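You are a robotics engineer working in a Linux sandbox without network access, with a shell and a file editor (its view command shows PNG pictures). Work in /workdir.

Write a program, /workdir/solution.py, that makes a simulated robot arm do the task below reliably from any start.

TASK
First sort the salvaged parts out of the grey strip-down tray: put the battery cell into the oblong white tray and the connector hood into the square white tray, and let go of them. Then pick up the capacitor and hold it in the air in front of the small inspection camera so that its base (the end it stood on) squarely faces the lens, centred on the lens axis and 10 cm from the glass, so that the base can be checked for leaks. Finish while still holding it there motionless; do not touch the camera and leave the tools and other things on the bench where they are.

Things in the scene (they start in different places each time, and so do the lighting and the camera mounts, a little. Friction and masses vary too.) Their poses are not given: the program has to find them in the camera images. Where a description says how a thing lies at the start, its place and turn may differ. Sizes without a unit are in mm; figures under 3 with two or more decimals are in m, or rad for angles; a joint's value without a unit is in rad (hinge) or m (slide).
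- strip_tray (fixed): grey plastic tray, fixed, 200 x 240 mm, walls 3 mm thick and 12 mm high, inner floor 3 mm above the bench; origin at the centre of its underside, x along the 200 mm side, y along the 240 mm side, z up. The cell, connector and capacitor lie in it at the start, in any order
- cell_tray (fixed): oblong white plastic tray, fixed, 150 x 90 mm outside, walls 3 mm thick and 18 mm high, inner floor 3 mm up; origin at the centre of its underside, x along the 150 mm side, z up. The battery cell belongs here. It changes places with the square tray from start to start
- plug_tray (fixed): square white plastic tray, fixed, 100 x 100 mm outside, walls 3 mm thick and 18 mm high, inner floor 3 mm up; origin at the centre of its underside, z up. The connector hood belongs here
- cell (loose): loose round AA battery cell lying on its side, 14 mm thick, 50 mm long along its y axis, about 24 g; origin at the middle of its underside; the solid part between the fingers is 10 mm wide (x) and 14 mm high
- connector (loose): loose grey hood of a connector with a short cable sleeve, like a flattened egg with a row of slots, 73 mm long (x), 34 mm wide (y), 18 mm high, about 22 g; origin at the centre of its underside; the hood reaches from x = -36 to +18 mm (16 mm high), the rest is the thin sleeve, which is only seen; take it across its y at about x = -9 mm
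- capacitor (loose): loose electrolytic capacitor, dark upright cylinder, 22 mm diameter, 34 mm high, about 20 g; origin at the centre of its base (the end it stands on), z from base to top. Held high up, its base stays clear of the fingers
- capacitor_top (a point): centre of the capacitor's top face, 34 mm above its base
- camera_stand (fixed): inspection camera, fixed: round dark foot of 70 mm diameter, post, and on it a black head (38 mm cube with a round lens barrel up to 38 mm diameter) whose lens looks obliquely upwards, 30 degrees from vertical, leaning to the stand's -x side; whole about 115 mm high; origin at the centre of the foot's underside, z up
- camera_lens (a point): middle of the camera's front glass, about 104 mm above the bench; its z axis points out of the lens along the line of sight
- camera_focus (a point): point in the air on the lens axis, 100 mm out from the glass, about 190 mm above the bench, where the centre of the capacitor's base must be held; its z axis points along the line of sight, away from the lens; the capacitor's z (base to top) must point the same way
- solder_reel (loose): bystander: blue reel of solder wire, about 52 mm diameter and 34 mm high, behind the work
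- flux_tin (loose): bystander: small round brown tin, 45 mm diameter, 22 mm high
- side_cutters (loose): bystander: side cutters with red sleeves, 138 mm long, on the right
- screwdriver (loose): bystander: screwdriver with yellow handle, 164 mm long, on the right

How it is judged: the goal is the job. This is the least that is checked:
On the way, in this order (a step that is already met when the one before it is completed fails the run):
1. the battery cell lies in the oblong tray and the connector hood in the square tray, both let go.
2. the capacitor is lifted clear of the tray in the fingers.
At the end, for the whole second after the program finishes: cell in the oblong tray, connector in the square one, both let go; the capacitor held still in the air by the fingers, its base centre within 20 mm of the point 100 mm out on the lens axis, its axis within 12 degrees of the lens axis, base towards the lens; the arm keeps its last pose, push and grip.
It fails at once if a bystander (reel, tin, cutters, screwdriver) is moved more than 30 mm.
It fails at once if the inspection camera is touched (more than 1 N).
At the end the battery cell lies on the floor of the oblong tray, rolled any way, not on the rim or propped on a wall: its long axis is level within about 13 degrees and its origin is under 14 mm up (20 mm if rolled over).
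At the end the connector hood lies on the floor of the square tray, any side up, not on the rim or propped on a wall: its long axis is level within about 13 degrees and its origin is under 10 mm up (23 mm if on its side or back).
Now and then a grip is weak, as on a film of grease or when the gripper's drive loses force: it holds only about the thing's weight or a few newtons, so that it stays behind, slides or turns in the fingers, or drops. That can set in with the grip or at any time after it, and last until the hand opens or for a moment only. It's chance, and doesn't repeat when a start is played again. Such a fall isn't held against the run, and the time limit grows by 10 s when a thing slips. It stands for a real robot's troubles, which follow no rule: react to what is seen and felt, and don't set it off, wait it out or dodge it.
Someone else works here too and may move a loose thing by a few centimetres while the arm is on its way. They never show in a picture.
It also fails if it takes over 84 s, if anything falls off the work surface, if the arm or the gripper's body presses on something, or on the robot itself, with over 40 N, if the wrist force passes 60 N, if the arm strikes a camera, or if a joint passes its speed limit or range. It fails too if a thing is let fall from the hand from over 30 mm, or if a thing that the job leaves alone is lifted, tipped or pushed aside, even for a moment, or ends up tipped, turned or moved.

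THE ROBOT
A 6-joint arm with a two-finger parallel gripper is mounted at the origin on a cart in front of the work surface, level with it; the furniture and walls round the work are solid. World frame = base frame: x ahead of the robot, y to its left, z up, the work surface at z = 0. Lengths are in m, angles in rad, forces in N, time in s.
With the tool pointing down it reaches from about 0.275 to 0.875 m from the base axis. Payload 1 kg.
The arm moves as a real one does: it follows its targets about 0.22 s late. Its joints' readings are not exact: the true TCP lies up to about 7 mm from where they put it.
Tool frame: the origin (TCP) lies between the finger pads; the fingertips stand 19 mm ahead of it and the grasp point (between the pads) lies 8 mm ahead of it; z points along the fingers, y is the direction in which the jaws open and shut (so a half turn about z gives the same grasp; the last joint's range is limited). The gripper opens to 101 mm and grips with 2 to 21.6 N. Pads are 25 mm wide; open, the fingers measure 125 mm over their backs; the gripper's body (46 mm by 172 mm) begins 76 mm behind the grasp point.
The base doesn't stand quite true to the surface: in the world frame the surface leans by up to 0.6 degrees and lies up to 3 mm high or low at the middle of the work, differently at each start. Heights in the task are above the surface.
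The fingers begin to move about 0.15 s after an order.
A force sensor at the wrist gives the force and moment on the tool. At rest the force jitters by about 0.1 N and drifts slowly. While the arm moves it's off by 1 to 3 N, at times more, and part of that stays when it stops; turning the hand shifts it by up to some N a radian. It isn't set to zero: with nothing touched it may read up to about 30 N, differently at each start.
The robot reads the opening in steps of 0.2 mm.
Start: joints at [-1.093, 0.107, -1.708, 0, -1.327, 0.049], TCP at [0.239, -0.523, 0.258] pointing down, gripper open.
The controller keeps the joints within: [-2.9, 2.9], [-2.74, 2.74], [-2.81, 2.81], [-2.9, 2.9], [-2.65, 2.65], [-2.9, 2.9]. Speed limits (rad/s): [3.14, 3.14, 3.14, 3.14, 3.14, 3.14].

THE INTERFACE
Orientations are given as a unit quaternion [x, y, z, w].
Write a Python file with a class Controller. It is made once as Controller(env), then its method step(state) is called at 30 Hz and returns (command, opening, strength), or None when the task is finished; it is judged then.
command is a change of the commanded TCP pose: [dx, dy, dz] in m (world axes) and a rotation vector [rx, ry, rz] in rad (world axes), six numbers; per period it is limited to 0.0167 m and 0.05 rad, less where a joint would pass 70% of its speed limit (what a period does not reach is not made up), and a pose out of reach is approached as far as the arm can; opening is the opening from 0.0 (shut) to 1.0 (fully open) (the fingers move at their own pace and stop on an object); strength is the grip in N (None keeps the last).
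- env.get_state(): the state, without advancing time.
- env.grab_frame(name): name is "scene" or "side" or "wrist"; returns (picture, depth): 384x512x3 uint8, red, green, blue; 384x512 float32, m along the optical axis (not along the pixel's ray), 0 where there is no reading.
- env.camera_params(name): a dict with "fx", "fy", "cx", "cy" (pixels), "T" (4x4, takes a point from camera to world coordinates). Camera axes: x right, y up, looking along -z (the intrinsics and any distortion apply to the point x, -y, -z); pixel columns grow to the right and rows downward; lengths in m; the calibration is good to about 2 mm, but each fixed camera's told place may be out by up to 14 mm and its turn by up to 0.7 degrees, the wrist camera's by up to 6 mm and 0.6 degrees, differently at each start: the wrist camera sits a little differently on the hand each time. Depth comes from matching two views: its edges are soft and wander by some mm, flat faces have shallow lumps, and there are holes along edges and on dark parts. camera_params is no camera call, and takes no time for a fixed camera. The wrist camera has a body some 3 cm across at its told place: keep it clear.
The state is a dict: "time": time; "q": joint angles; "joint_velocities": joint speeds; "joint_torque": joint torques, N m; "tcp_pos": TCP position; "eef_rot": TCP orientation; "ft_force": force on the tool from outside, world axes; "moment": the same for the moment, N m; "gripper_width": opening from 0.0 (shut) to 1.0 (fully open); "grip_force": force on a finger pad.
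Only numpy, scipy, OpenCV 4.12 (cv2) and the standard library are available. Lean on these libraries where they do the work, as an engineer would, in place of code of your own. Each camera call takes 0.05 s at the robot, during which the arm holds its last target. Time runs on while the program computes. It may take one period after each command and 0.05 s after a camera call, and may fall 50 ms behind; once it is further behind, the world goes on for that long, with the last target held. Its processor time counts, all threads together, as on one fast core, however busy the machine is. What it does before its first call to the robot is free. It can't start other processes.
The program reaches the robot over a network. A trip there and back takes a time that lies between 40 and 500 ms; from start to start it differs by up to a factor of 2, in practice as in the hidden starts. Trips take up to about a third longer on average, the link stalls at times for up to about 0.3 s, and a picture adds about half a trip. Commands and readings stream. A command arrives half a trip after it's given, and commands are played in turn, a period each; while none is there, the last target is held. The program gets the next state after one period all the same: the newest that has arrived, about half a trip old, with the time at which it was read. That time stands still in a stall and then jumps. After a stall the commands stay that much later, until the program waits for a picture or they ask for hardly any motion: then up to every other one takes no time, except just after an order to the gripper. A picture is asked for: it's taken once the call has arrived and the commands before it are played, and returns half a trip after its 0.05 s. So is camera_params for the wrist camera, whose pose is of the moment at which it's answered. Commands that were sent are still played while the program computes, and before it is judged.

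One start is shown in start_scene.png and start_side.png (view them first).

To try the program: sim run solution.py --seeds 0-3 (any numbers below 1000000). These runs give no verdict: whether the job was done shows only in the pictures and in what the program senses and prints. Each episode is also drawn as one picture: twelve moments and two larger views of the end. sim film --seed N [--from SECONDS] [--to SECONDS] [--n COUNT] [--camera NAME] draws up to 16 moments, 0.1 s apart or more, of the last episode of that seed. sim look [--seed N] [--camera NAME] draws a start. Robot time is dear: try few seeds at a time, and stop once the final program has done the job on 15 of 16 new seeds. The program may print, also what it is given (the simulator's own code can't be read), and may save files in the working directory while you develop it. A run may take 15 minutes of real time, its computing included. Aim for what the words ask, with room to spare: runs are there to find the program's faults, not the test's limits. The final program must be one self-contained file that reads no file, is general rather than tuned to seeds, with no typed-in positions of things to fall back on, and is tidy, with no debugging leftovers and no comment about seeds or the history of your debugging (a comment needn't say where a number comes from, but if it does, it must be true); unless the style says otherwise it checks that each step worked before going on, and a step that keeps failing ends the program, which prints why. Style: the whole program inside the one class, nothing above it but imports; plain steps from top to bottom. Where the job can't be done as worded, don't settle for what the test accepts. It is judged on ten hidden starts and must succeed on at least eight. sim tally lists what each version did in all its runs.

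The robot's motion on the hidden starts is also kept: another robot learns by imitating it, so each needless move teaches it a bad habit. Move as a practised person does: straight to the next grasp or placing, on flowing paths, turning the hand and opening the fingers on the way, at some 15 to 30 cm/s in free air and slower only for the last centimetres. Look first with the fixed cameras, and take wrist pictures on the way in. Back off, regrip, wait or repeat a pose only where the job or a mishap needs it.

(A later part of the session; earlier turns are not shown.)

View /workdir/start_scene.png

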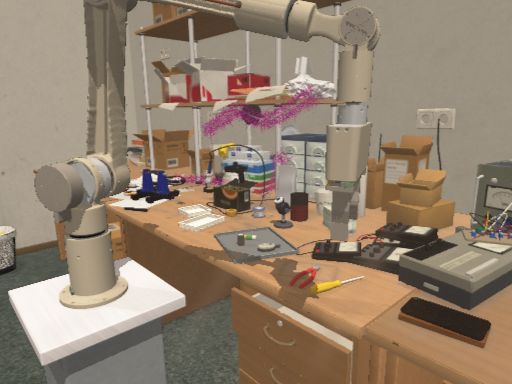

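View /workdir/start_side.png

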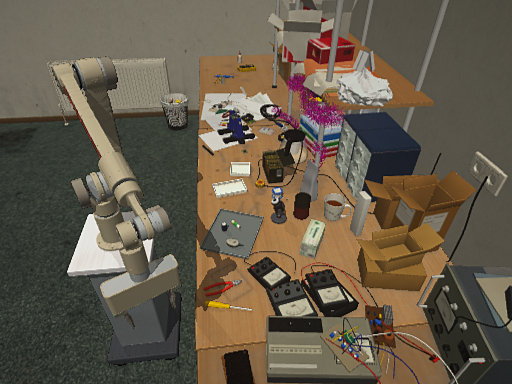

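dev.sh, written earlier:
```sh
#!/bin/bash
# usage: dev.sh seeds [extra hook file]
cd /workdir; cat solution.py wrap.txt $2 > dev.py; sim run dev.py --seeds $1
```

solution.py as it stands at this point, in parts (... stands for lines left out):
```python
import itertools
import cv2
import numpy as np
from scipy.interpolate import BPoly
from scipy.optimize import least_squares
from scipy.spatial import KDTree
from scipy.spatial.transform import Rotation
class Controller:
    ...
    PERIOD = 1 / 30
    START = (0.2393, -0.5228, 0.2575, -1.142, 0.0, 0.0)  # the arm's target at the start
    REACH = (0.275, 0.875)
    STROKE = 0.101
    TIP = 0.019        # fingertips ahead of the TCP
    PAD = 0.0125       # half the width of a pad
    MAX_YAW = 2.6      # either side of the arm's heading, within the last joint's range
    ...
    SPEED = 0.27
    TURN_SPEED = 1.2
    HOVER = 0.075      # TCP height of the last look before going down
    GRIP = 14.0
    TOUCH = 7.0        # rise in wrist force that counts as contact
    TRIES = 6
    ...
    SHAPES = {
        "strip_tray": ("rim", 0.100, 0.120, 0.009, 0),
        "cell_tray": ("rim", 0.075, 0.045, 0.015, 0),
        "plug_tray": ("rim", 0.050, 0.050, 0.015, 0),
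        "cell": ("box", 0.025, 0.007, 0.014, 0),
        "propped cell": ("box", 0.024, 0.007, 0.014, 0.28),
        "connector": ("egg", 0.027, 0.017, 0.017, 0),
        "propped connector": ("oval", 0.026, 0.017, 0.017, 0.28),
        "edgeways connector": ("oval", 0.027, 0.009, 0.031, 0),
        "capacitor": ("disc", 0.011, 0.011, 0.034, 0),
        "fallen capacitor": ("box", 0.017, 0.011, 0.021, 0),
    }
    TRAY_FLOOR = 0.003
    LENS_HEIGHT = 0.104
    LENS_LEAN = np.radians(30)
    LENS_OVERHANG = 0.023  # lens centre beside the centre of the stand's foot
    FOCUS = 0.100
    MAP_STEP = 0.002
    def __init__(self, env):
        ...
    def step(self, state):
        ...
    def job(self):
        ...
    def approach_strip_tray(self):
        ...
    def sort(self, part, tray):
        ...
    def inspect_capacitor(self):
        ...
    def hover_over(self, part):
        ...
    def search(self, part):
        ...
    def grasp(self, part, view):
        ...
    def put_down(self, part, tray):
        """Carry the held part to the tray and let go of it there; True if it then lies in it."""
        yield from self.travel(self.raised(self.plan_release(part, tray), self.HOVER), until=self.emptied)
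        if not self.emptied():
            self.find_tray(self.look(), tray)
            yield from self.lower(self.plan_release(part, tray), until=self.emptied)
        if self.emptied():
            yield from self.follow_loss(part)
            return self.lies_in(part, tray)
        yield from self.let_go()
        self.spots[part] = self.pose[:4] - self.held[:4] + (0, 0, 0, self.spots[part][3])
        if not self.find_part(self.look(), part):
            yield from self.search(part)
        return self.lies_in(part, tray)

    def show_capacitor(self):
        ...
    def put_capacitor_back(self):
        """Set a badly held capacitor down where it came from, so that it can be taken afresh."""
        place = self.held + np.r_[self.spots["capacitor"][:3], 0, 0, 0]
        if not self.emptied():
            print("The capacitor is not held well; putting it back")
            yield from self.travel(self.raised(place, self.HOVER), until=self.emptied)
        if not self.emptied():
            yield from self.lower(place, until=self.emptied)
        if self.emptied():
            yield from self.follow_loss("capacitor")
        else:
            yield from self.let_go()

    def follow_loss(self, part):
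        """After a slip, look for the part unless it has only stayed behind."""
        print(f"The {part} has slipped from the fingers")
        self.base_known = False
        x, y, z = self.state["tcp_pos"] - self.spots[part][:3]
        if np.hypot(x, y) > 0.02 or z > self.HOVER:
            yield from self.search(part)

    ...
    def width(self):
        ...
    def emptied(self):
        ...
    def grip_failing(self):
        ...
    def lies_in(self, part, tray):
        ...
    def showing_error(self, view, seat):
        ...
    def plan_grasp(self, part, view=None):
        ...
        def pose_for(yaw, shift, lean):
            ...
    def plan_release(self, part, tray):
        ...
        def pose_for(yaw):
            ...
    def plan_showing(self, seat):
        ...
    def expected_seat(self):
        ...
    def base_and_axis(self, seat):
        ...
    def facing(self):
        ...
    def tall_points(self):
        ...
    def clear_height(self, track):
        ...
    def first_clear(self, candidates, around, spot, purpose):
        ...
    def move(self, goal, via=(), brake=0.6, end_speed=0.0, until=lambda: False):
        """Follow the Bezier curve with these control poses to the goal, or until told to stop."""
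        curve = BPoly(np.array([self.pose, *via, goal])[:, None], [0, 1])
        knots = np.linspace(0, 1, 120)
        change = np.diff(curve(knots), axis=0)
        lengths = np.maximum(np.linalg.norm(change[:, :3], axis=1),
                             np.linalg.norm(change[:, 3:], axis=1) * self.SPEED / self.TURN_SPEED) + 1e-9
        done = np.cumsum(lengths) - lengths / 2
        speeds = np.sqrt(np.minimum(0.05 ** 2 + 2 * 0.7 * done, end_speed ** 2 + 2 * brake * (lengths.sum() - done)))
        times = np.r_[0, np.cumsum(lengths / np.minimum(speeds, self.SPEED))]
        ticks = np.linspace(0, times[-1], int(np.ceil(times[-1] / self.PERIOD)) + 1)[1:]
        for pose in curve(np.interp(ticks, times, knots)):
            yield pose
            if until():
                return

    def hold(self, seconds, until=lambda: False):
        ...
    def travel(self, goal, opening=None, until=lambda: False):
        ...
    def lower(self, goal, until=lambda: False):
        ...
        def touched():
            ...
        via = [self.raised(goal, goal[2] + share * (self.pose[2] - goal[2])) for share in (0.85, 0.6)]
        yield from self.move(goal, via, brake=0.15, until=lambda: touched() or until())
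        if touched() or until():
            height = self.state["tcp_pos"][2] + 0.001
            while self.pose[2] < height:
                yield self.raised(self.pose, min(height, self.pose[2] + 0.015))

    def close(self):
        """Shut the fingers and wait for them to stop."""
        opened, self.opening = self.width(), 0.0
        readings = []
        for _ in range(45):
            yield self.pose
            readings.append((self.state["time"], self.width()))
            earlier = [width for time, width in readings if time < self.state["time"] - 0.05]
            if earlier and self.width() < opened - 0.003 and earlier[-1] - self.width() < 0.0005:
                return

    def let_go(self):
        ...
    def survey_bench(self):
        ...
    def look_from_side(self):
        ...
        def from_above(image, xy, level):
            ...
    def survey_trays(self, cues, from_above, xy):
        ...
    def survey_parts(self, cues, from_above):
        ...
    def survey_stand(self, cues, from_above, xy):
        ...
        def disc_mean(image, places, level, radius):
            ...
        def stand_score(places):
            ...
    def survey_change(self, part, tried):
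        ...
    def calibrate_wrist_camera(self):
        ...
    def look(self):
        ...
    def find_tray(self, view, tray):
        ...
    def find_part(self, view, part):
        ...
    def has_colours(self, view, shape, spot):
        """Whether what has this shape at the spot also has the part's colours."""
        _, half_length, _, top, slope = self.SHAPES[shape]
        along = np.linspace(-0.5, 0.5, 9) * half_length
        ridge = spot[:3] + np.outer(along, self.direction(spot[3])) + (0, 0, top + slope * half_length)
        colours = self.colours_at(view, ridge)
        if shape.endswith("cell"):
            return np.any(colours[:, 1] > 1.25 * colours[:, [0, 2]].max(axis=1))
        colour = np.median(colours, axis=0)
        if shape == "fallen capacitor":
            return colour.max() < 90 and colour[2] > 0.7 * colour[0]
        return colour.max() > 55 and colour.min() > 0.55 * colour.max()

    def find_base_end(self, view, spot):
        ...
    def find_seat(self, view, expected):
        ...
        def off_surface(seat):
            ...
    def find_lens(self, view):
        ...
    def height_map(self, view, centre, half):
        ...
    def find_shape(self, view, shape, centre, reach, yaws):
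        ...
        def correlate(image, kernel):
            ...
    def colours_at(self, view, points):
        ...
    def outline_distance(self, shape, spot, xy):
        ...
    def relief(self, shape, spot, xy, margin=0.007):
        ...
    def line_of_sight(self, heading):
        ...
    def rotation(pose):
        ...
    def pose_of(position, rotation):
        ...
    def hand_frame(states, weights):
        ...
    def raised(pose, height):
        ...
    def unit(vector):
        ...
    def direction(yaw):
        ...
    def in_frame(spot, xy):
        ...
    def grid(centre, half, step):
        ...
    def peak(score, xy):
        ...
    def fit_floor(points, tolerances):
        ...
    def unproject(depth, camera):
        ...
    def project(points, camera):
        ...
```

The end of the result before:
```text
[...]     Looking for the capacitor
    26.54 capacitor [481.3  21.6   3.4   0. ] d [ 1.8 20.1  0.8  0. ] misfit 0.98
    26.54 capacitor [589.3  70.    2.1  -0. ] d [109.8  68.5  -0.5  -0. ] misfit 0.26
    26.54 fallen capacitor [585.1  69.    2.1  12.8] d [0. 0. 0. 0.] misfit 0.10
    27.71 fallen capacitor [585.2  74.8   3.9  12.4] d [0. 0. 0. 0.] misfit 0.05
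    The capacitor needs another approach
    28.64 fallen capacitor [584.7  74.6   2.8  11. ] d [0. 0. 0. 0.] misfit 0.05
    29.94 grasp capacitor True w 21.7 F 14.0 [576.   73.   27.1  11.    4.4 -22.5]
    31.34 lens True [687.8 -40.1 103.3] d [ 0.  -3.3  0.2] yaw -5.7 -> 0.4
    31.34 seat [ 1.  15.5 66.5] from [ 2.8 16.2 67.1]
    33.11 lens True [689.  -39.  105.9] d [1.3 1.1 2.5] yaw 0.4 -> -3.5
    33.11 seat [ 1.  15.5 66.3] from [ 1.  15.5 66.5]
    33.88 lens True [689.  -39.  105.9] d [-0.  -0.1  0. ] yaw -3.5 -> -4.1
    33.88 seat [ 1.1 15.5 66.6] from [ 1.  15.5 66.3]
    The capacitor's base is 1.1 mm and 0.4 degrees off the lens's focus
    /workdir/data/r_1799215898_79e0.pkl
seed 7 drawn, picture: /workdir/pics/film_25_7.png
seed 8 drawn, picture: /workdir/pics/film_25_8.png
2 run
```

```bash
cd /workdir; python3 show.py data/r_1799215897_7b11.pkl; cp pics/f.png pics/g.png; python3 show.py data/r_1799215898_79e0.pkl; python3 -c "
import cv2,numpy as np
a=cv2.imread('pics/g.png');b=cv2.imread('pics/f.png');cv2.imwrite('pics/f.png',np.vstack([a[-768:],b[-768:]]))"
```

View /workdir/pics/f.png

View /workdir/pics/film_25_7.png

```text
q range [-1.1 -0.2 -2.2 -0.  -2.  -2.4] [ 0.8  0.7 -1.1  0.4 -0.9  1.3] path 3.42
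q range [-1.1 -0.1 -2.2 -0.1 -2.  -0.5] [ 0.9  0.7 -1.1  0.  -0.4  2.2] path 3.63
```

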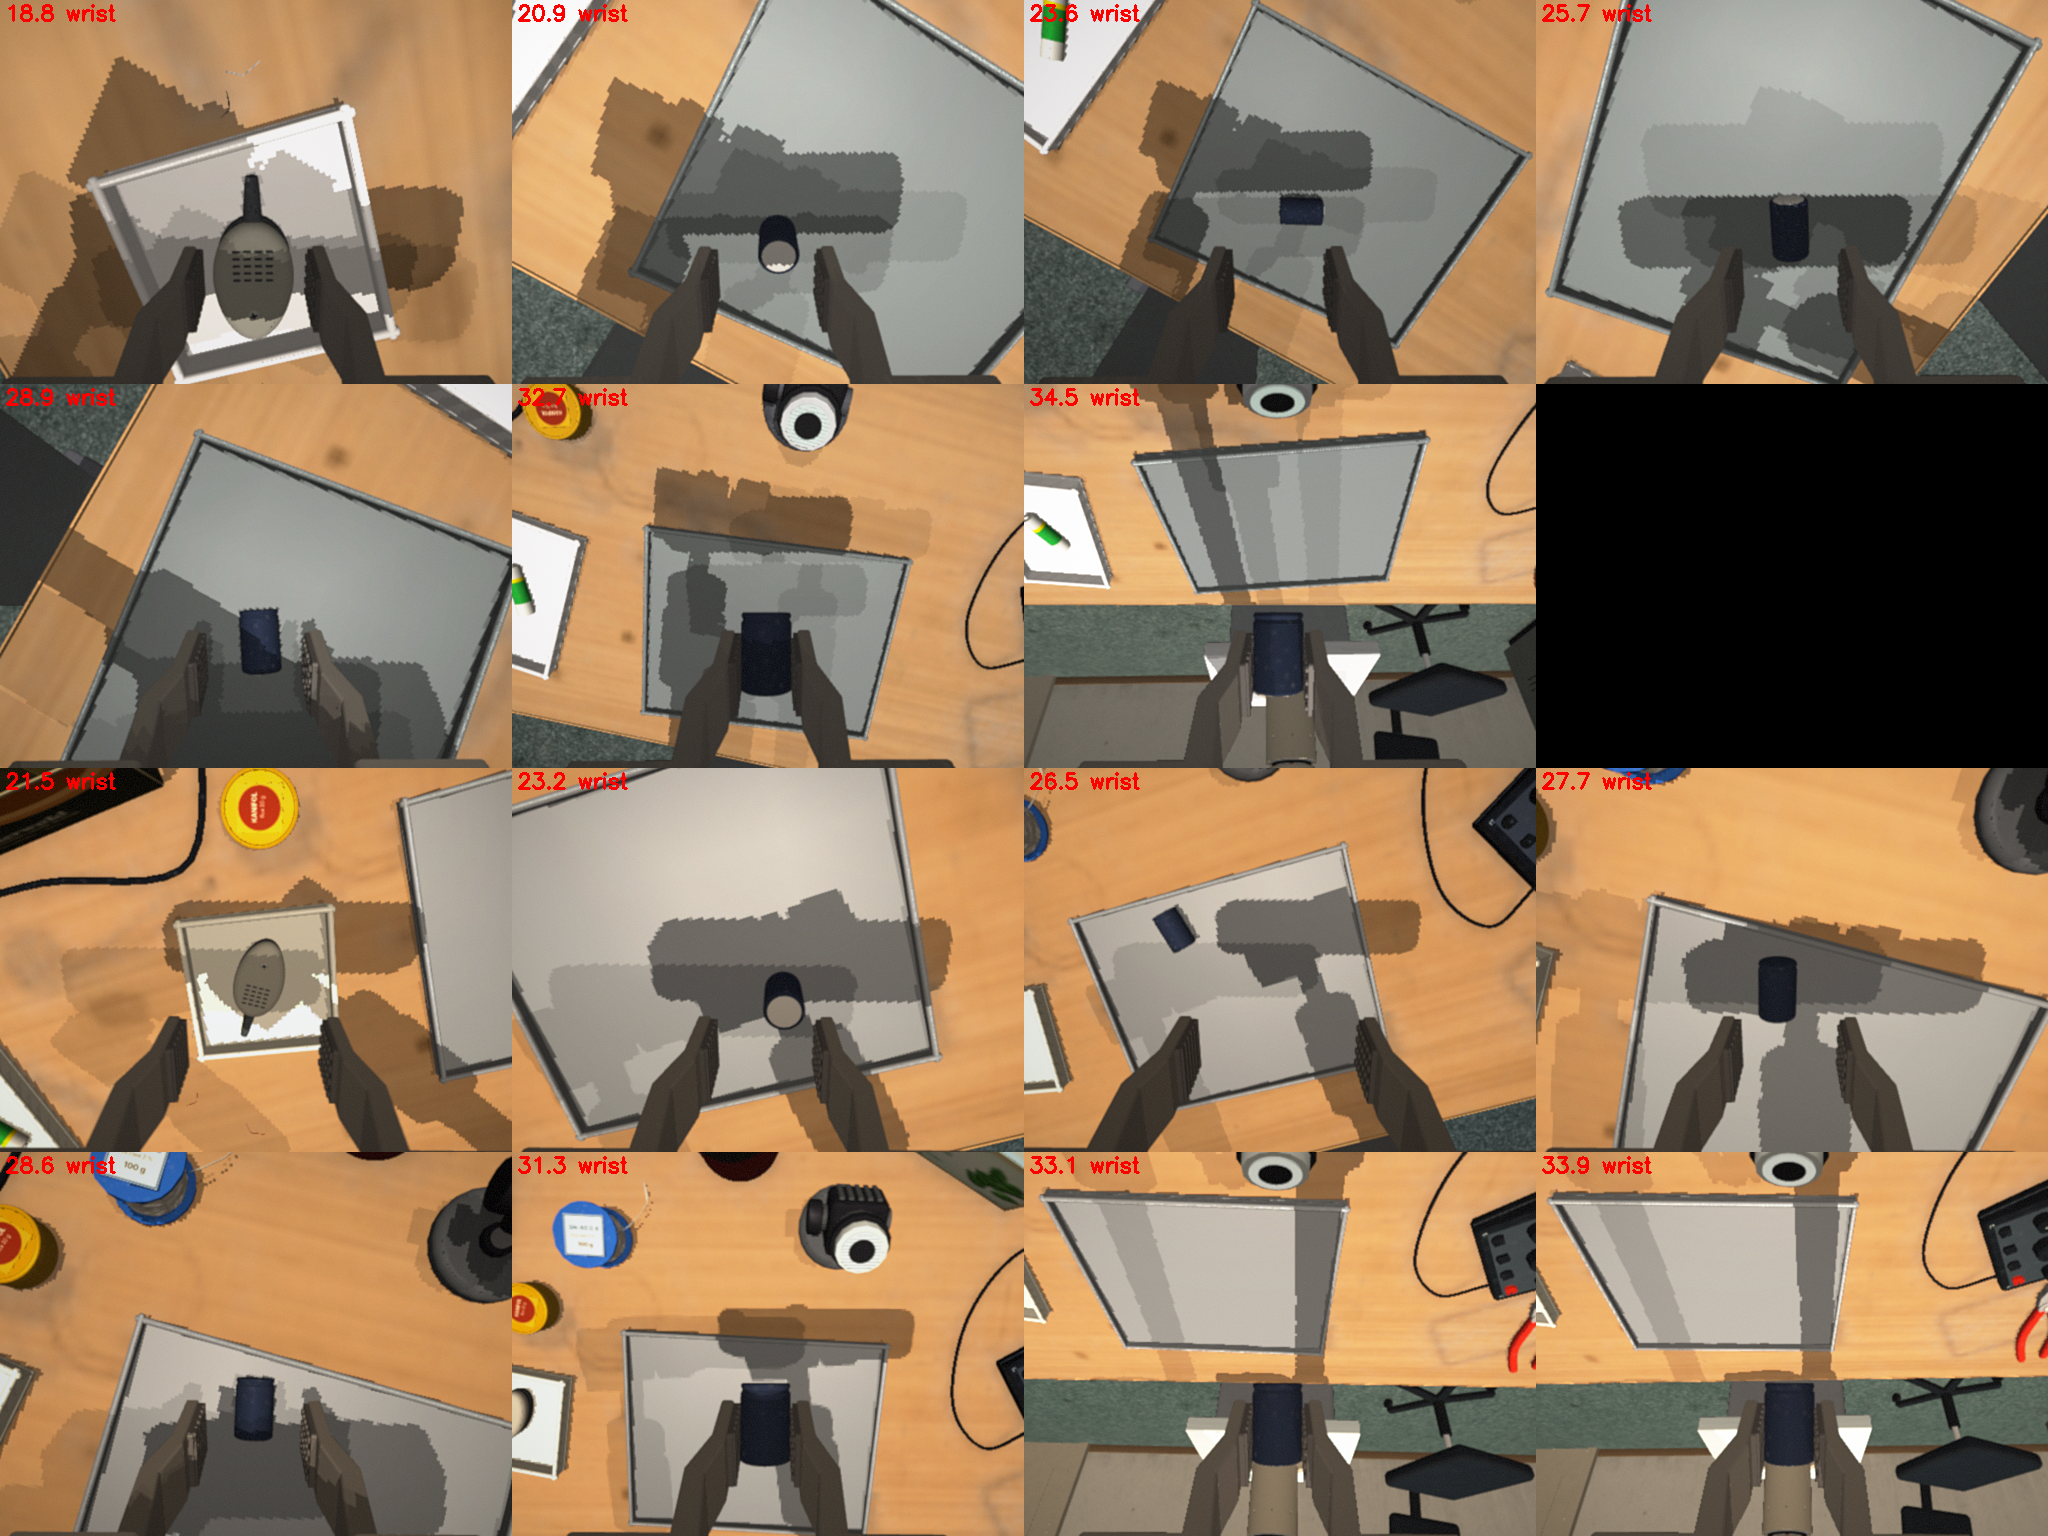

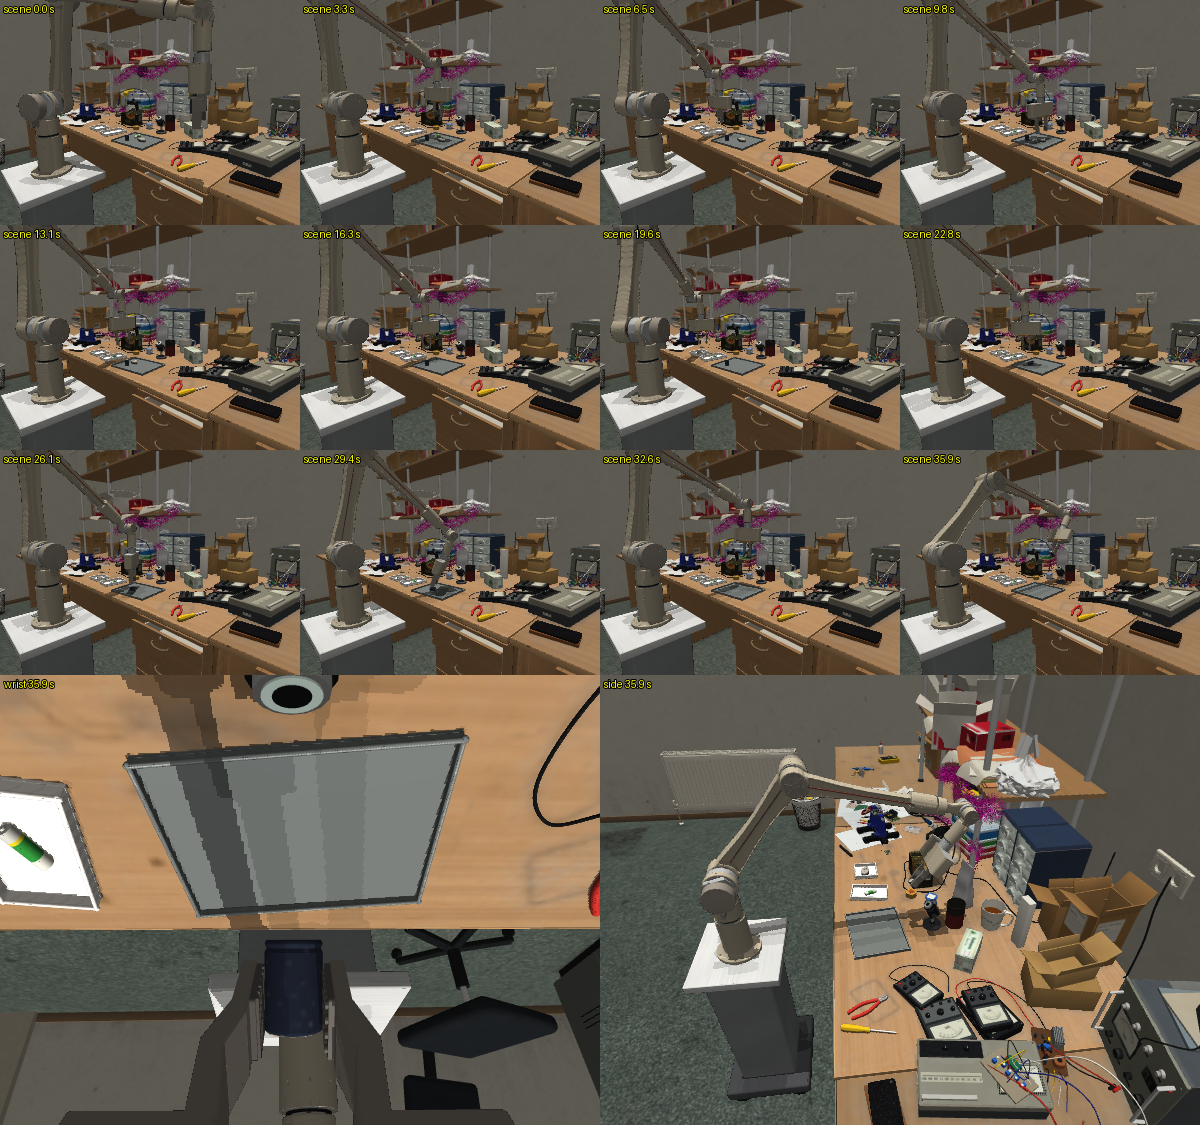

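```bash
cd /workdir; python3 - <<'E'
s=open('solution.py').read()
def sub(a,b):
    global s
    assert s.count(a)==1,a
    s=s.replace(a,b)
sub("            yield from self.lower(self.plan_release(part, tray), until=self.emptied)\n","            yield from self.set_down(self.plan_release(part, tray))\n")
sub("            yield from self.lower(place, until=self.emptied)\n","            yield from self.set_down(place)\n")
sub("    def close(self):",'''    def set_down(self, goal):
        """Lower what is held until it stands on the floor, or is lost on the way."""
        for _ in range(3):
            yield from self.lower(goal, until=self.emptied)
            if self.emptied() or self.pose[2] < goal[2] + 0.015:
                return
        raise RuntimeError("something is in the way of setting the part down")

    def close(self):''')
sub('''        lengths = np.maximum(np.linalg.norm(change[:, :3], axis=1),
                             np.linalg.norm(change[:, 3:], axis=1) * self.SPEED / self.TURN_SPEED) + 1e-9
''','''        turns = np.linalg.norm(change[:, 3:], axis=1)
        lengths = np.maximum(np.linalg.norm(change[:, :3], axis=1), 0.12 * turns) + 1e-9
''')
sub("np.cumsum(lengths / np.minimum(speeds, self.SPEED))]","np.cumsum(np.maximum(lengths / np.minimum(speeds, self.SPEED), turns / self.TURN_SPEED))]")
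sub("colour.max() > 55 and colour.min() > 0.55 * colour.max()","colour.max() > 35 and colour.min() > 0.45 * colour.max()")
sub("or z > self.HOVER:","or z > 0.1:")
open('solution.py','w').write(s)
E
cat > hook_miss.txt <<'E'

    def grasp(self,part,view):
        done=self.__dict__.setdefault('missed',set())
        if part not in done:
            done.add(part); y=self.pose[3]; off={'cell':0.02,'connector':0.025,'capacitor':0.023}[part]
            self.spots[part][:2]+=off*np.array([-np.sin(y),np.cos(y)]); view=None; self.say('TEST MISAIM')
        r=yield from Base.grasp(self,part,view); self.say('grasp',part,r,self.pose[:3]*1000); return r
E
./dev.sh 10 hook_miss.txt; python3 show.py
```

View /workdir/pics/t.png

```text
seed 10: ran (27.63 s, 0.18 s of it while the program computed)
  peaks (forces smoothed over 0.04 s; joint_speed as a share of its limit): {'wrist_N': 22.31, 'joint_speed': 0.49}
  printed:
     3.05 strip_tray [516.2  -4.7   2.4   4.5] d [  1.2 -24.7  -0.6  -1.5] misfit 0.42
     3.96 cell [527.6 -14.3   4.2  83.8] d [-0.6 -1.5  1.8 -1.6] misfit 0.11
     3.96 TEST MISAIM
    The fingers met something on the way down to the cell
     4.86 grasp cell False [547.6 -15.9  40.2]
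     5.53 cell [532.2 -14.2   4.9  85.7] d [-15.4   1.6   0.6   1.8] misfit 0.14
     6.89 grasp cell True [532.2 -14.2  25.9]
     9.36 cell_tray [493.8 429.9   7.    7.4] d [ 7.6 -5.3  4.6  1.4] misfit 0.32
    10.72 cell [494.1 429.4   7.7  95.4] d [ 0.3 -0.5  0.2 -0.4] misfit 0.09
    The cell lies in the cell_tray
    12.93 connector [566.2  59.7   4.1  46.3] d [ -2.1   0.4   1.7 -15.2] misfit 0.03
    12.93 TEST MISAIM
    The fingers met something on the way down to the connector
    13.86 grasp connector False [588.1  47.8  42.6]
    14.49 connector [572.6  59.9   5.   47. ] d [-15.6  12.1   0.9   0.7] misfit 0.05
    The connector needs another approach
    15.03 connector [572.9  59.7   4.6  47.1] d [ 0.3 -0.2 -0.4  0.2] misfit 0.05
    16.37 grasp connector True [572.9  59.7  25.6]
    17.93 plug_tray [481.2 233.1   5.1  85.7] d [ 5.  -2.1  2.7  1.7] misfit 0.39
    19.30 connector [479.4 223.6   6.5  81.1] d [-0.3 -0.6  0.9  0.9] misfit 0.07
    The connector lies in the plug_tray
    21.17 capacitor [482.5  23.6   4.4  -0. ] d [  0.2   0.3   2.  -76.6] misfit 0.05
    21.17 TEST MISAIM
    The fingers met something on the way down to the capacitor
    21.83 grasp capacitor False [491.4  44.7  59.4]
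    22.33 capacitor [488.5  27.6   5.1   0. ] d [ -2.9 -17.1   0.7   0. ] misfit 0.10
    23.67 grasp capacitor True [488.5  27.6  34.1]
    25.13 lens True [676.7 -79.6 102.9] d [-1.5  2.2 -0.4] yaw 5.7 -> 8.2
    25.13 seat [ 0.5 12.1 -1.4] from [-0. 12.  0.]
    26.30 lens True [676.7 -78.7 103.5] d [-0.1  0.8  0.6] yaw 8.2 -> 10.8
    26.30 seat [ 0.7 12.1 -0.7] from [ 0.5 12.1 -1.4]
    The capacitor's base is 1.6 mm and 1.7 degrees off the lens's focus
    /workdir/data/r_1799216001_ae8d.pkl
seed 10 drawn, picture: /workdir/pics/film_26_10.png
1 run
q range [-1.1 -0.2 -2.1 -0.  -1.3  0. ] [ 0.8  0.5 -1.6  0.2 -0.7  2.5] path 2.92
```

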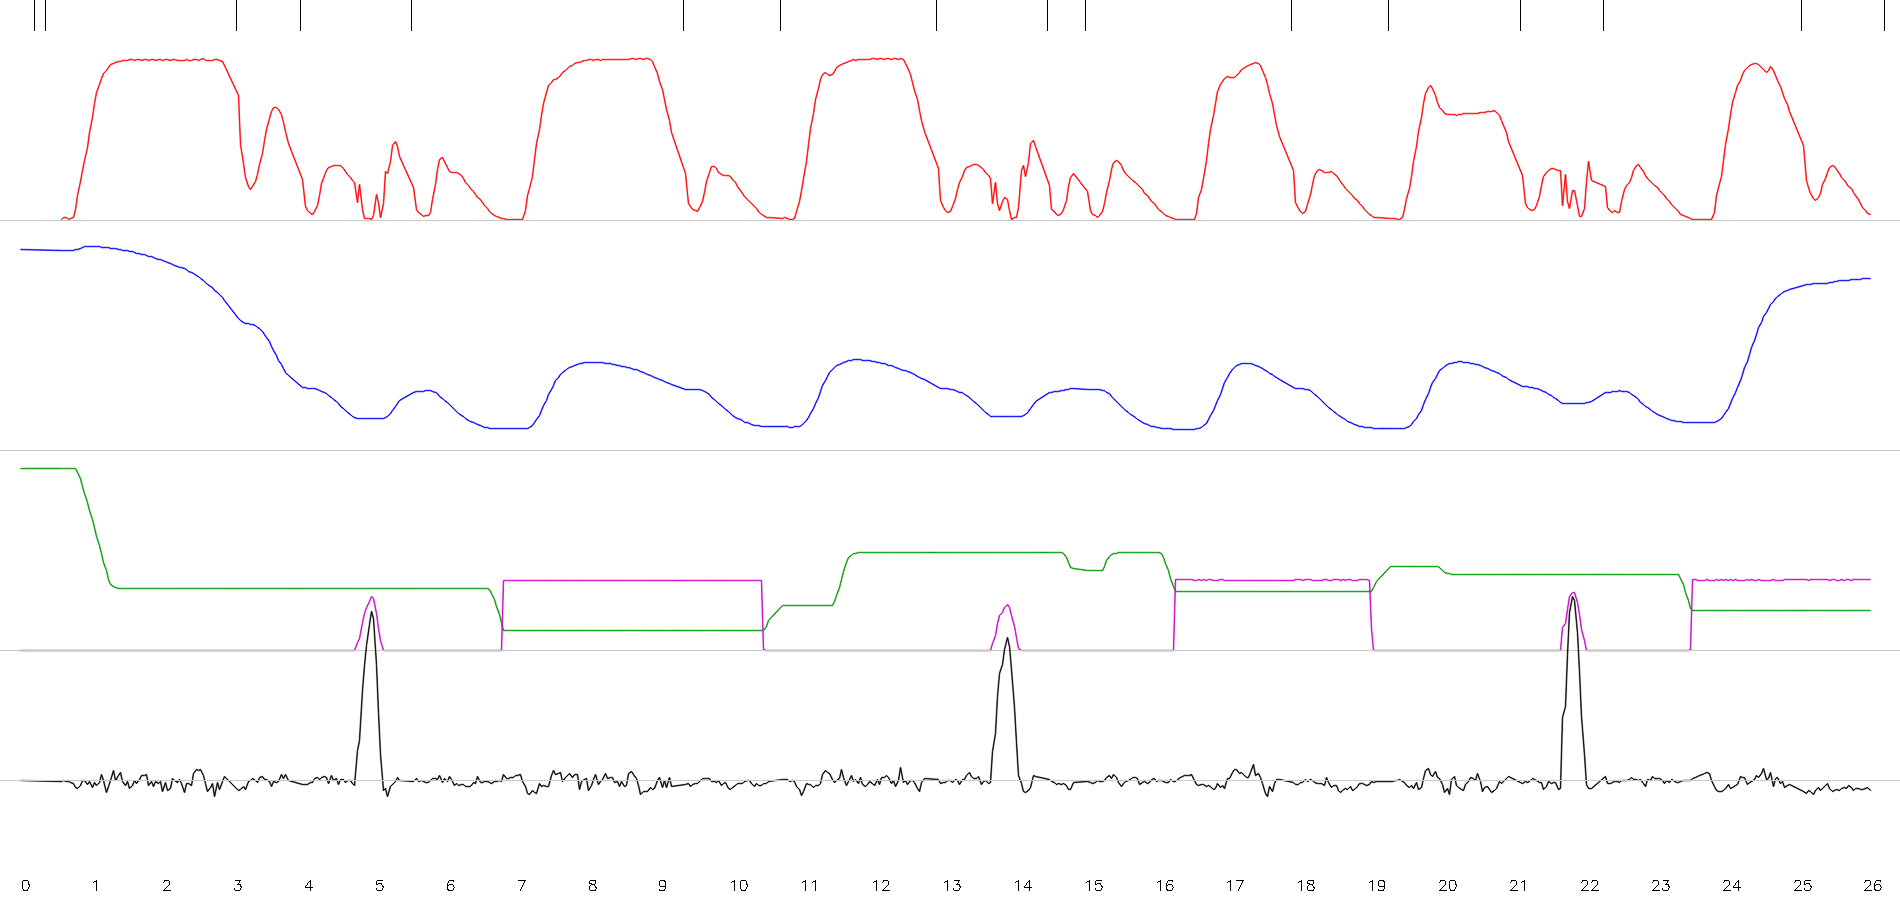

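```bash
cd /workdir; ./dev.sh 100-107 > b1.txt; grep -vE "drawn|lies in|^  printed" b1.txt | cut -c1-130
```

```text
seed 100: ran (23.65 s, 0.24 s of it while the program computed)
  peaks (forces smoothed over 0.04 s; joint_speed as a share of its limit): {'wrist_N': 1.32, 'joint_speed': 0.26}
     2.90 strip_tray [511.   54.8   1.4 169.7] d [ 6.   4.8 -1.6 -4.3] misfit 0.31
     3.84 cell [535.8  -9.2   3.4 164.4] d [ 4.9  4.   2.  -2.2] misfit 0.05
     5.17 grasp cell True w 10.7 F 14.0 [535.8  -9.2  24.4 -15.7   0.    0. ]
     7.29 cell_tray [500.3 333.    2.8  10.3] d [ 4.4 -6.8  1.5 -1.7] misfit 0.40
     8.67 cell [500.  332.6   3.6 163.6] d [-0.3 -0.4  0.2 -0.8] misfit 0.05
    10.45 connector [490.5  97.6   2.7  93.8] d [ 1.6 -1.2  1.4 -1. ] misfit 0.05
    11.78 grasp connector True w 32.4 F 14.0 [490.5  97.6  23.7 -86.2   0.    0. ]
    13.97 plug_tray [457.5 475.7   3.5   7.3] d [ 6.6 -4.1  2.2  1.3] misfit 0.37
    15.32 connector [458.9 466.    4.  100. ] d [-0.3 -0.8  0.  -0.7] misfit 0.06
    17.67 capacitor [566.1  61.8   2.5  -0. ] d [  1.1  -0.9   1.1 -48.8] misfit 0.06
    18.90 grasp capacitor True w 21.7 F 14.0 [566.1  61.8  31.5 -52.6   0.    0. ]
    20.24 lens True [ 628.7 -105.1  102.5] d [-2.3 -5.9  0.1] yaw -24.0 -> -14.1
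    20.24 seat [ 0.4 11.6 -0.8] from [ 0. 12.  0.]
    21.52 lens True [ 629.2 -102.9  102.4] d [ 0.6  2.3 -0.1] yaw -14.1 -> -17.2
    21.52 seat [ 0.5 11.6 -0.5] from [ 0.4 11.6 -0.8]
    22.27 lens True [ 629.  -103.   102.1] d [-0.2 -0.1 -0.3] yaw -17.2 -> -16.9
    22.27 seat [ 0.5 11.6 -0.9] from [ 0.5 11.6 -0.5]
    The capacitor's base is 1.0 mm and 0.4 degrees off the lens's focus
    /workdir/data/r_1799216045_9303.pkl
seed 101: ran (24.35 s, 0.2 s of it while the program computed)
  peaks (forces smoothed over 0.04 s; joint_speed as a share of its limit): {'wrist_N': 1.29, 'joint_speed': 0.22}
     3.27 strip_tray [529.7  49.9  -0.2   0.5] d [-0.3 -0.1 -3.2  0.5] misfit 0.23
     4.46 cell [556.   79.3   1.4 146.1] d [ 6.3  9.4  1.6 -0.6] misfit 0.08
     5.83 grasp cell True w 10.7 F 14.0 [556.   79.3  22.4 -33.9   0.    0. ]
     8.22 cell_tray [489.1 498.9  -0.6 180. ] d [ 9.4 -1.  -0.4  5.9] misfit 0.39
     9.65 cell [489.3 498.5   0.2 145.8] d [ 0.2 -0.4  0.2 -0.3] misfit 0.07
    12.44 connector [582.6 -26.6   1.7 171.7] d [-5.1  3.5  1.8 -1.2] misfit 0.06
    13.74 grasp connector True w 32.4 F 14.0 [582.6 -26.6  22.7  -8.3   0.    0. ]
    15.84 plug_tray [468.2 303.   -0.9   7.7] d [ 3.5 -1.9 -0.7  1.7] misfit 0.39
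    17.23 connector [477.8 301.3   0.1 171.6] d [ 0.7 -0.4  0.5 -0.1] misfit 0.06
    19.03 capacitor [496.2  51.   -0.3   0. ] d [ 0.5  5.1 -0.1  2.8] misfit 0.06
    20.33 grasp capacitor True w 21.7 F 14.0 [496.2  51.   28.7  -8.3   0.    0. ]
    21.86 lens True [684.5 -78.1 102.4] d [-1.2  4.   1.6] yaw 10.3 -> 15.4
    21.86 seat [ 1.1 11.4  1. ] from [ 0. 12.  0.]
    23.02 lens True [685.  -77.8 103.1] d [0.5 0.3 0.8] yaw 15.4 -> 15.9
    23.02 seat [ 1.2 11.3  1.4] from [ 1.1 11.4  1. ]
    The capacitor's base is 1.4 mm and 0.6 degrees off the lens's focus
    /workdir/data/r_1799216041_28be.pkl
seed 102: ran (22.71 s, 0.24 s of it while the program computed)
  peaks (forces smoothed over 0.04 s; joint_speed as a share of its limit): {'wrist_N': 1.28, 'joint_speed': 0.22}
     2.80 strip_tray [466.5  22.2  -0.4   1.6] d [-3.5 17.2 -3.4 -4.4] misfit 0.45
     3.81 cell [474.5 -41.7   1.5  32.8] d [-4.   0.   1.9 -1.4] misfit 0.06
     5.21 grasp cell True w 10.7 F 14.0 [474.5 -41.7  22.5  32.8   0.    0. ]
     7.75 cell_tray [482.2 427.    4.6 171.3] d [ 5.7 -0.2  5.  -2.7] misfit 0.34
     9.12 cell [483.  427.1   4.8  32.5] d [ 0.7  0.1 -0.3 -0.3] misfit 0.07
    11.23 connector [510.6  76.7   1.  346. ] d [ 6.1 -1.5  1.4 -8.6] misfit 0.04
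    12.63 grasp connector True w 32.4 F 14.0 [510.6  76.7  22.  -14.    0.    0. ]
    14.22 plug_tray [477.2 259.9   3.    1. ] d [ 5.7 -2.4  3.4 -5. ] misfit 0.34
    15.59 connector [469.5 261.4   3.4 346.2] d [ 1.  -0.6 -0.1  0.2] misfit 0.05
    17.17 capacitor [439.2  73.    1.2   0. ] d [  0.7   2.8   1.6 -66.9] misfit 0.06
    18.47 grasp capacitor True w 21.7 F 14.0 [439.2  73.   30.2 -14.    0.    0. ]
    20.14 lens True [ 622.5 -133.7  100. ] d [ 1.   0.1 -0.7] yaw -5.2 -> -2.2
    20.14 seat [ 0.9 12.  -0.3] from [ 0. 12.  0.]
    21.32 lens True [ 623.3 -133.3  100.5] d [0.8 0.4 0.5] yaw -2.2 -> 0.3
    21.32 seat [ 0.8 11.9 -0.4] from [ 0.9 12.  -0.3]
    The capacitor's base is 2.7 mm and 1.2 degrees off the lens's focus
    /workdir/data/r_1799216038_137e.pkl
seed 103: ran (23.0 s, 0.19 s of it while the program computed)
  peaks (forces smoothed over 0.04 s; joint_speed as a share of its limit): {'wrist_N': 3.68, 'joint_speed': 0.27}
     2.75 strip_tray [491.6   2.2  -2.6  15.2] d [ 16.6 -17.8  -5.6  -2.8] misfit 0.39
     3.66 cell [449.3 -36.2  -0.4 140.1] d [-0.4  1.6  2.2 -2.1] misfit 0.09
     5.03 grasp cell True w 10.7 F 14.0 [449.3 -36.2  20.6 -39.9   0.    0. ]
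     5.26 FORCE 5.9 z 22
     5.36 FORCE 14.0 z 28
     6.87 cell_tray [522.8 225.3   0.7 168.8] d [ 1.2 -6.9  3.3  0.8] misfit 0.33
     8.22 cell [525.4 227.1   2.7 139.9] d [ 2.6  1.8  1.6 -0.2] misfit 0.08
    10.07 connector [531.1 -51.7  -0.   95.5] d [-4.5 -1.8  2.6  1.1] misfit 0.05
    11.40 grasp connector True w 32.4 F 14.0 [531.1 -51.7  21.  -84.5   0.    0. ]
    14.08 plug_tray [530.2 468.4   2.   86.9] d [ 3.6 -3.8  4.6  2.9] misfit 0.36
    15.49 connector [530.5 458.7   2.4  96.6] d [-0.7 -0.7 -0.   0.7] misfit 0.07
    17.81 capacitor [489.8  52.2  -0.1   0. ] d [ -1.9  -2.    2.5 -32.5] misfit 0.04
    19.07 grasp capacitor True w 21.7 F 14.0 [489.8  52.2  28.9 -50.5   0.    0. ]
    20.52 lens True [ 662.3 -104.6  101.1] d [-4.3 -4.8  2.7] yaw -21.8 -> -23.5
    20.52 seat [ 0.2 11.6 -0. ] from [ 0. 12.  0.]
    21.68 lens True [ 661.3 -103.   101.1] d [-1.   1.6  0. ] yaw -23.5 -> -22.1
    21.68 seat [ 0.  11.5 -0.5] from [ 0.2 11.6 -0. ]
    The capacitor's base is 0.7 mm and 0.6 degrees off the lens's focus
    /workdir/data/r_1799216041_86d0.pkl
seed 104: ran (23.33 s, 0.18 s of it while the program computed)
  peaks (forces smoothed over 0.04 s; joint_speed as a share of its limit): {'wrist_N': 1.23, 'joint_speed': 0.33}
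     3.01 strip_tray [497.   44.8   0.8 165.2] d [  7.  -10.2  -2.2  -2.8] misfit 0.39
     3.97 cell [513.8 -21.1   3.1 100.6] d [ 2.9 -1.9  2.4 -0.9] misfit 0.08
     5.33 grasp cell True w 10.7 F 14.0 [513.8 -21.1  24.1 -79.4   0.    0. ]
     7.22 cell_tray [484.  259.4   4.1   0.8] d [ 2.  -0.4  3.3 -5.2] misfit 0.29
     8.60 cell [483.5 258.9   4.9 101. ] d [-0.5 -0.6  0.3  0.4] misfit 0.07
    10.15 connector [542.7  86.8   3.   89.8] d [-2.3  4.   2.2  3.3] misfit 0.03
    11.48 grasp connector True w 32.4 F 14.0 [542.7  86.8  24.  -90.2   0.    0. ]
    13.91 plug_tray [480.3 520.5   6.4  10. ] d [ 3.3 -4.3  5.6 -2. ] misfit 0.38
    15.29 connector [482.1 510.5   7.  103.3] d [ 0.  -1.2  0.1  1.6] misfit 0.05
    17.91 capacitor [443.7  32.4   2.7  -0. ] d [ 0.7  3.6  2.  -0.7] misfit 0.07
    19.18 grasp capacitor True w 21.7 F 14.0 [443.7  32.4  31.7 -22.9   0.    0. ]
    20.77 lens True [ 618.4 -125.4  100.8] d [-0.6  1.8 -1. ] yaw 5.7 -> 12.9
    20.77 seat [ 1.1 11.9  0.6] from [-0. 12.  0.]
    21.99 lens True [ 619.4 -124.5  101.6] d [1.  0.9 0.8] yaw 12.9 -> 14.5
    21.99 seat [ 1.2 12.   0.6] from [ 1.1 11.9  0.6]
    The capacitor's base is 2.7 mm and 0.8 degrees off the lens's focus
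    /workdir/data/r_1799216062_5031.pkl
seed 105: ran (24.31 s, 0.19 s of it while the program computed)
  peaks (forces smoothed over 0.04 s; joint_speed as a share of its limit): {'wrist_N': 1.29, 'joint_speed': 0.36}
     3.32 strip_tray [522.6 -23.4   4.5   4.8] d [-7.4  6.6  1.5 -1.2] misfit 0.35
     4.33 cell [551.7  36.5   7.5  99.8] d [ 1.1  1.9  3.  -0. ] misfit 0.10
     5.66 grasp cell True w 10.7 F 14.0 [551.7  36.5  28.5 -80.2   0.    0. ]
     7.97 cell_tray [559.  431.9   7.1   5.3] d [ 1.5 -4.7  2.6 -0.7] misfit 0.27
     9.38 cell [558.7 432.4   7.2 100.5] d [-0.3  0.4 -0.4  0.8] misfit 0.07
    12.28 connector [479.  -10.7   6.3 289.2] d [ 2.4 -5.3  1.8  8.2] misfit 0.04
    13.65 grasp connector True w 32.4 F 14.0 [479.  -10.7  27.3 -70.8   0.    0. ]
    15.50 plug_tray [452.2 240.3   6.2  86.3] d [-0.4 -1.4  1.6  2.3] misfit 0.35
    16.92 connector [449.3 248.4   6.8 288.8] d [ 0.  -0.4  0.1 -0.4] misfit 0.05
    19.09 capacitor [542.6 -79.    6.3  -0. ] d [ 0.   6.4  1.8 84.8] misfit 0.04
    20.39 grasp capacitor True w 21.7 F 14.0 [542.6 -79.   35.3 -23.5   0.    0. ]
    21.74 lens True [673.6 -41.3 104.1] d [-0.   4.1 -1.4] yaw 5.2 -> 5.6
    21.74 seat [ 2.2 12.  -0.7] from [-0. 12.  0.]
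    22.96 lens True [674.1 -41.3 105.7] d [ 0.6 -0.   1.6] yaw 5.6 -> 5.3
    22.96 seat [ 2.2 12.  -0.5] from [ 2.2 12.  -0.7]
    The capacitor's base is 2.4 mm and 0.1 degrees off the lens's focus
    /workdir/data/r_1799216067_7b39.pkl
seed 106: ran (27.81 s, 0.19 s of it while the program computed)
  peaks (forces smoothed over 0.04 s; joint_speed as a share of its limit): {'wrist_N': 1.65, 'joint_speed': 0.23}
     3.12 strip_tray [511.  -11.1   1.5  18.3] d [ 1.  -1.1 -1.5  0.3] misfit 0.29
     4.04 cell [549.2 -56.8   1.6 129.8] d [ 0.2 -1.7  0.1 -0.8] misfit 0.08
     5.41 grasp cell True w 10.7 F 14.0 [549.2 -56.8  22.6 -50.2   0.    0. ]
     5.54 FORCE 4.5 z 23
    The cell has slipped from the fingers
     6.49 cell [546.4 -56.7   2.1 129.5] d [-2.8  0.1  0.5 -0.3] misfit 0.09
     7.83 grasp cell True w 10.7 F 14.0 [546.4 -56.7  23.1 -50.5   0.    0. ]
     7.96 FORCE 6.6 z 24
    10.47 cell_tray [466.7 427.6   4.8 168.8] d [  0.7 -11.4   3.3   0.8] misfit 0.33
    11.85 cell [466.5 427.3   5.5 129.6] d [-0.2 -0.2  0.2  0.1] misfit 0.09
    14.12 connector [539.3  46.6   3.  319.1] d [ 0.3 -4.3  1.4 13.9] misfit 0.04
    15.53 grasp connector True w 32.4 F 14.0 [539.3  46.6  24.  -41.    0.    0. ]
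    15.68 FORCE 5.9 z 24
    The connector has slipped from the fingers
    16.73 connector [526.3  35.1   2.8 320.3] d [-13.1 -11.4  -0.1   1.2] misfit 0.05
    18.10 grasp connector True w 32.4 F 14.0 [526.3  35.1  23.8 -39.8   0.    0. ]
    19.68 plug_tray [479.6 217.    2.8  79.9] d [-1.4 -7.   1.3  1.9] misfit 0.43
    21.02 connector [472.2 223.    3.8 321.4] d [-0.6  0.3  0.5  1.1] misfit 0.06
    22.66 capacitor [460.5  -3.2   0.9  -0. ] d [-2.5 -2.1 -0.7 11.9] misfit 0.04
    23.93 grasp capacitor True w 21.7 F 14.0 [460.5  -3.2  29.9 -39.8   0.    0. ]
    25.37 lens True [678.   -4.2 104.3] d [-3.1 -6.1  1.7] yaw -20.0 -> -13.6
    25.37 seat [ 0.5 11.4 -0.2] from [ 0. 12.  0.]
    26.48 lens True [677.2  -3.8 103.8] d [-0.7  0.3 -0.5] yaw -13.6 -> -16.2
    26.48 seat [ 0.5 11.4 -0.2] from [ 0.5 11.4 -0.2]
    The capacitor's base is 2.7 mm and 1.2 degrees off the lens's focus
    /workdir/data/r_1799216076_85ef.pkl
seed 107: ran (22.86 s, 0.19 s of it while the program computed)
  peaks (forces smoothed over 0.04 s; joint_speed as a share of its limit): {'wrist_N': 1.24, 'joint_speed': 0.23}
     3.08 strip_tray [497.5  30.5   1.7  14.3] d [ 7.5  0.5 -1.3 -3.7] misfit 0.29
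     4.03 cell [473.2  61.7   3.3  48.8] d [-6.3  3.2  1.6 -1.4] misfit 0.07
     5.36 grasp cell True w 10.7 F 14.0 [473.2  61.7  24.3  48.8   0.    0. ]
     7.58 cell_tray [526.2 436.3   3.1 175. ] d [ 8.7 -4.2  1.4  1. ] misfit 0.33
     8.96 cell [526.1 436.5   3.3  49.1] d [-0.1  0.2 -0.4  0.3] misfit 0.07
    11.34 connector [499.8   1.4   2.4 329.8] d [ 0.2 -3.1  0.7  4.3] misfit 0.04
    12.68 grasp connector True w 32.4 F 14.0 [499.8   1.4  23.4 -30.2   0.    0. ]
    14.56 plug_tray [531.4 280.6   2.8   4.8] d [ 3.9 -4.9  1.1 -1.2] misfit 0.35
    15.91 connector [524.  284.7   3.4 331.4] d [ 0.4 -0.5  0.1  1.6] misfit 0.05
    17.56 capacitor [540.3  60.3   2.7  -0. ] d [ -1.2  -0.3   1.  -58.6] misfit 0.05
    18.79 grasp capacitor True w 21.7 F 14.0 [540.3  60.3  31.7 -28.6   0.    0. ]
    20.34 lens True [ 648.2 -135.6  103.8] d [-0.3 -1.1  1.1] yaw -0.0 -> 3.2
    20.34 seat [ 0.5 11.5  0.2] from [ 0. 12.  0.]
    21.52 lens True [ 648.3 -134.6  104.3] d [0.  1.  0.4] yaw 3.2 -> 5.0
    21.52 seat [ 0.6 11.5  0.4] from [ 0.5 11.5  0.2]
    The capacitor's base is 1.3 mm and 1.0 degrees off the lens's focus
    /workdir/data/r_1799216068_da44.pkl
8 run
```

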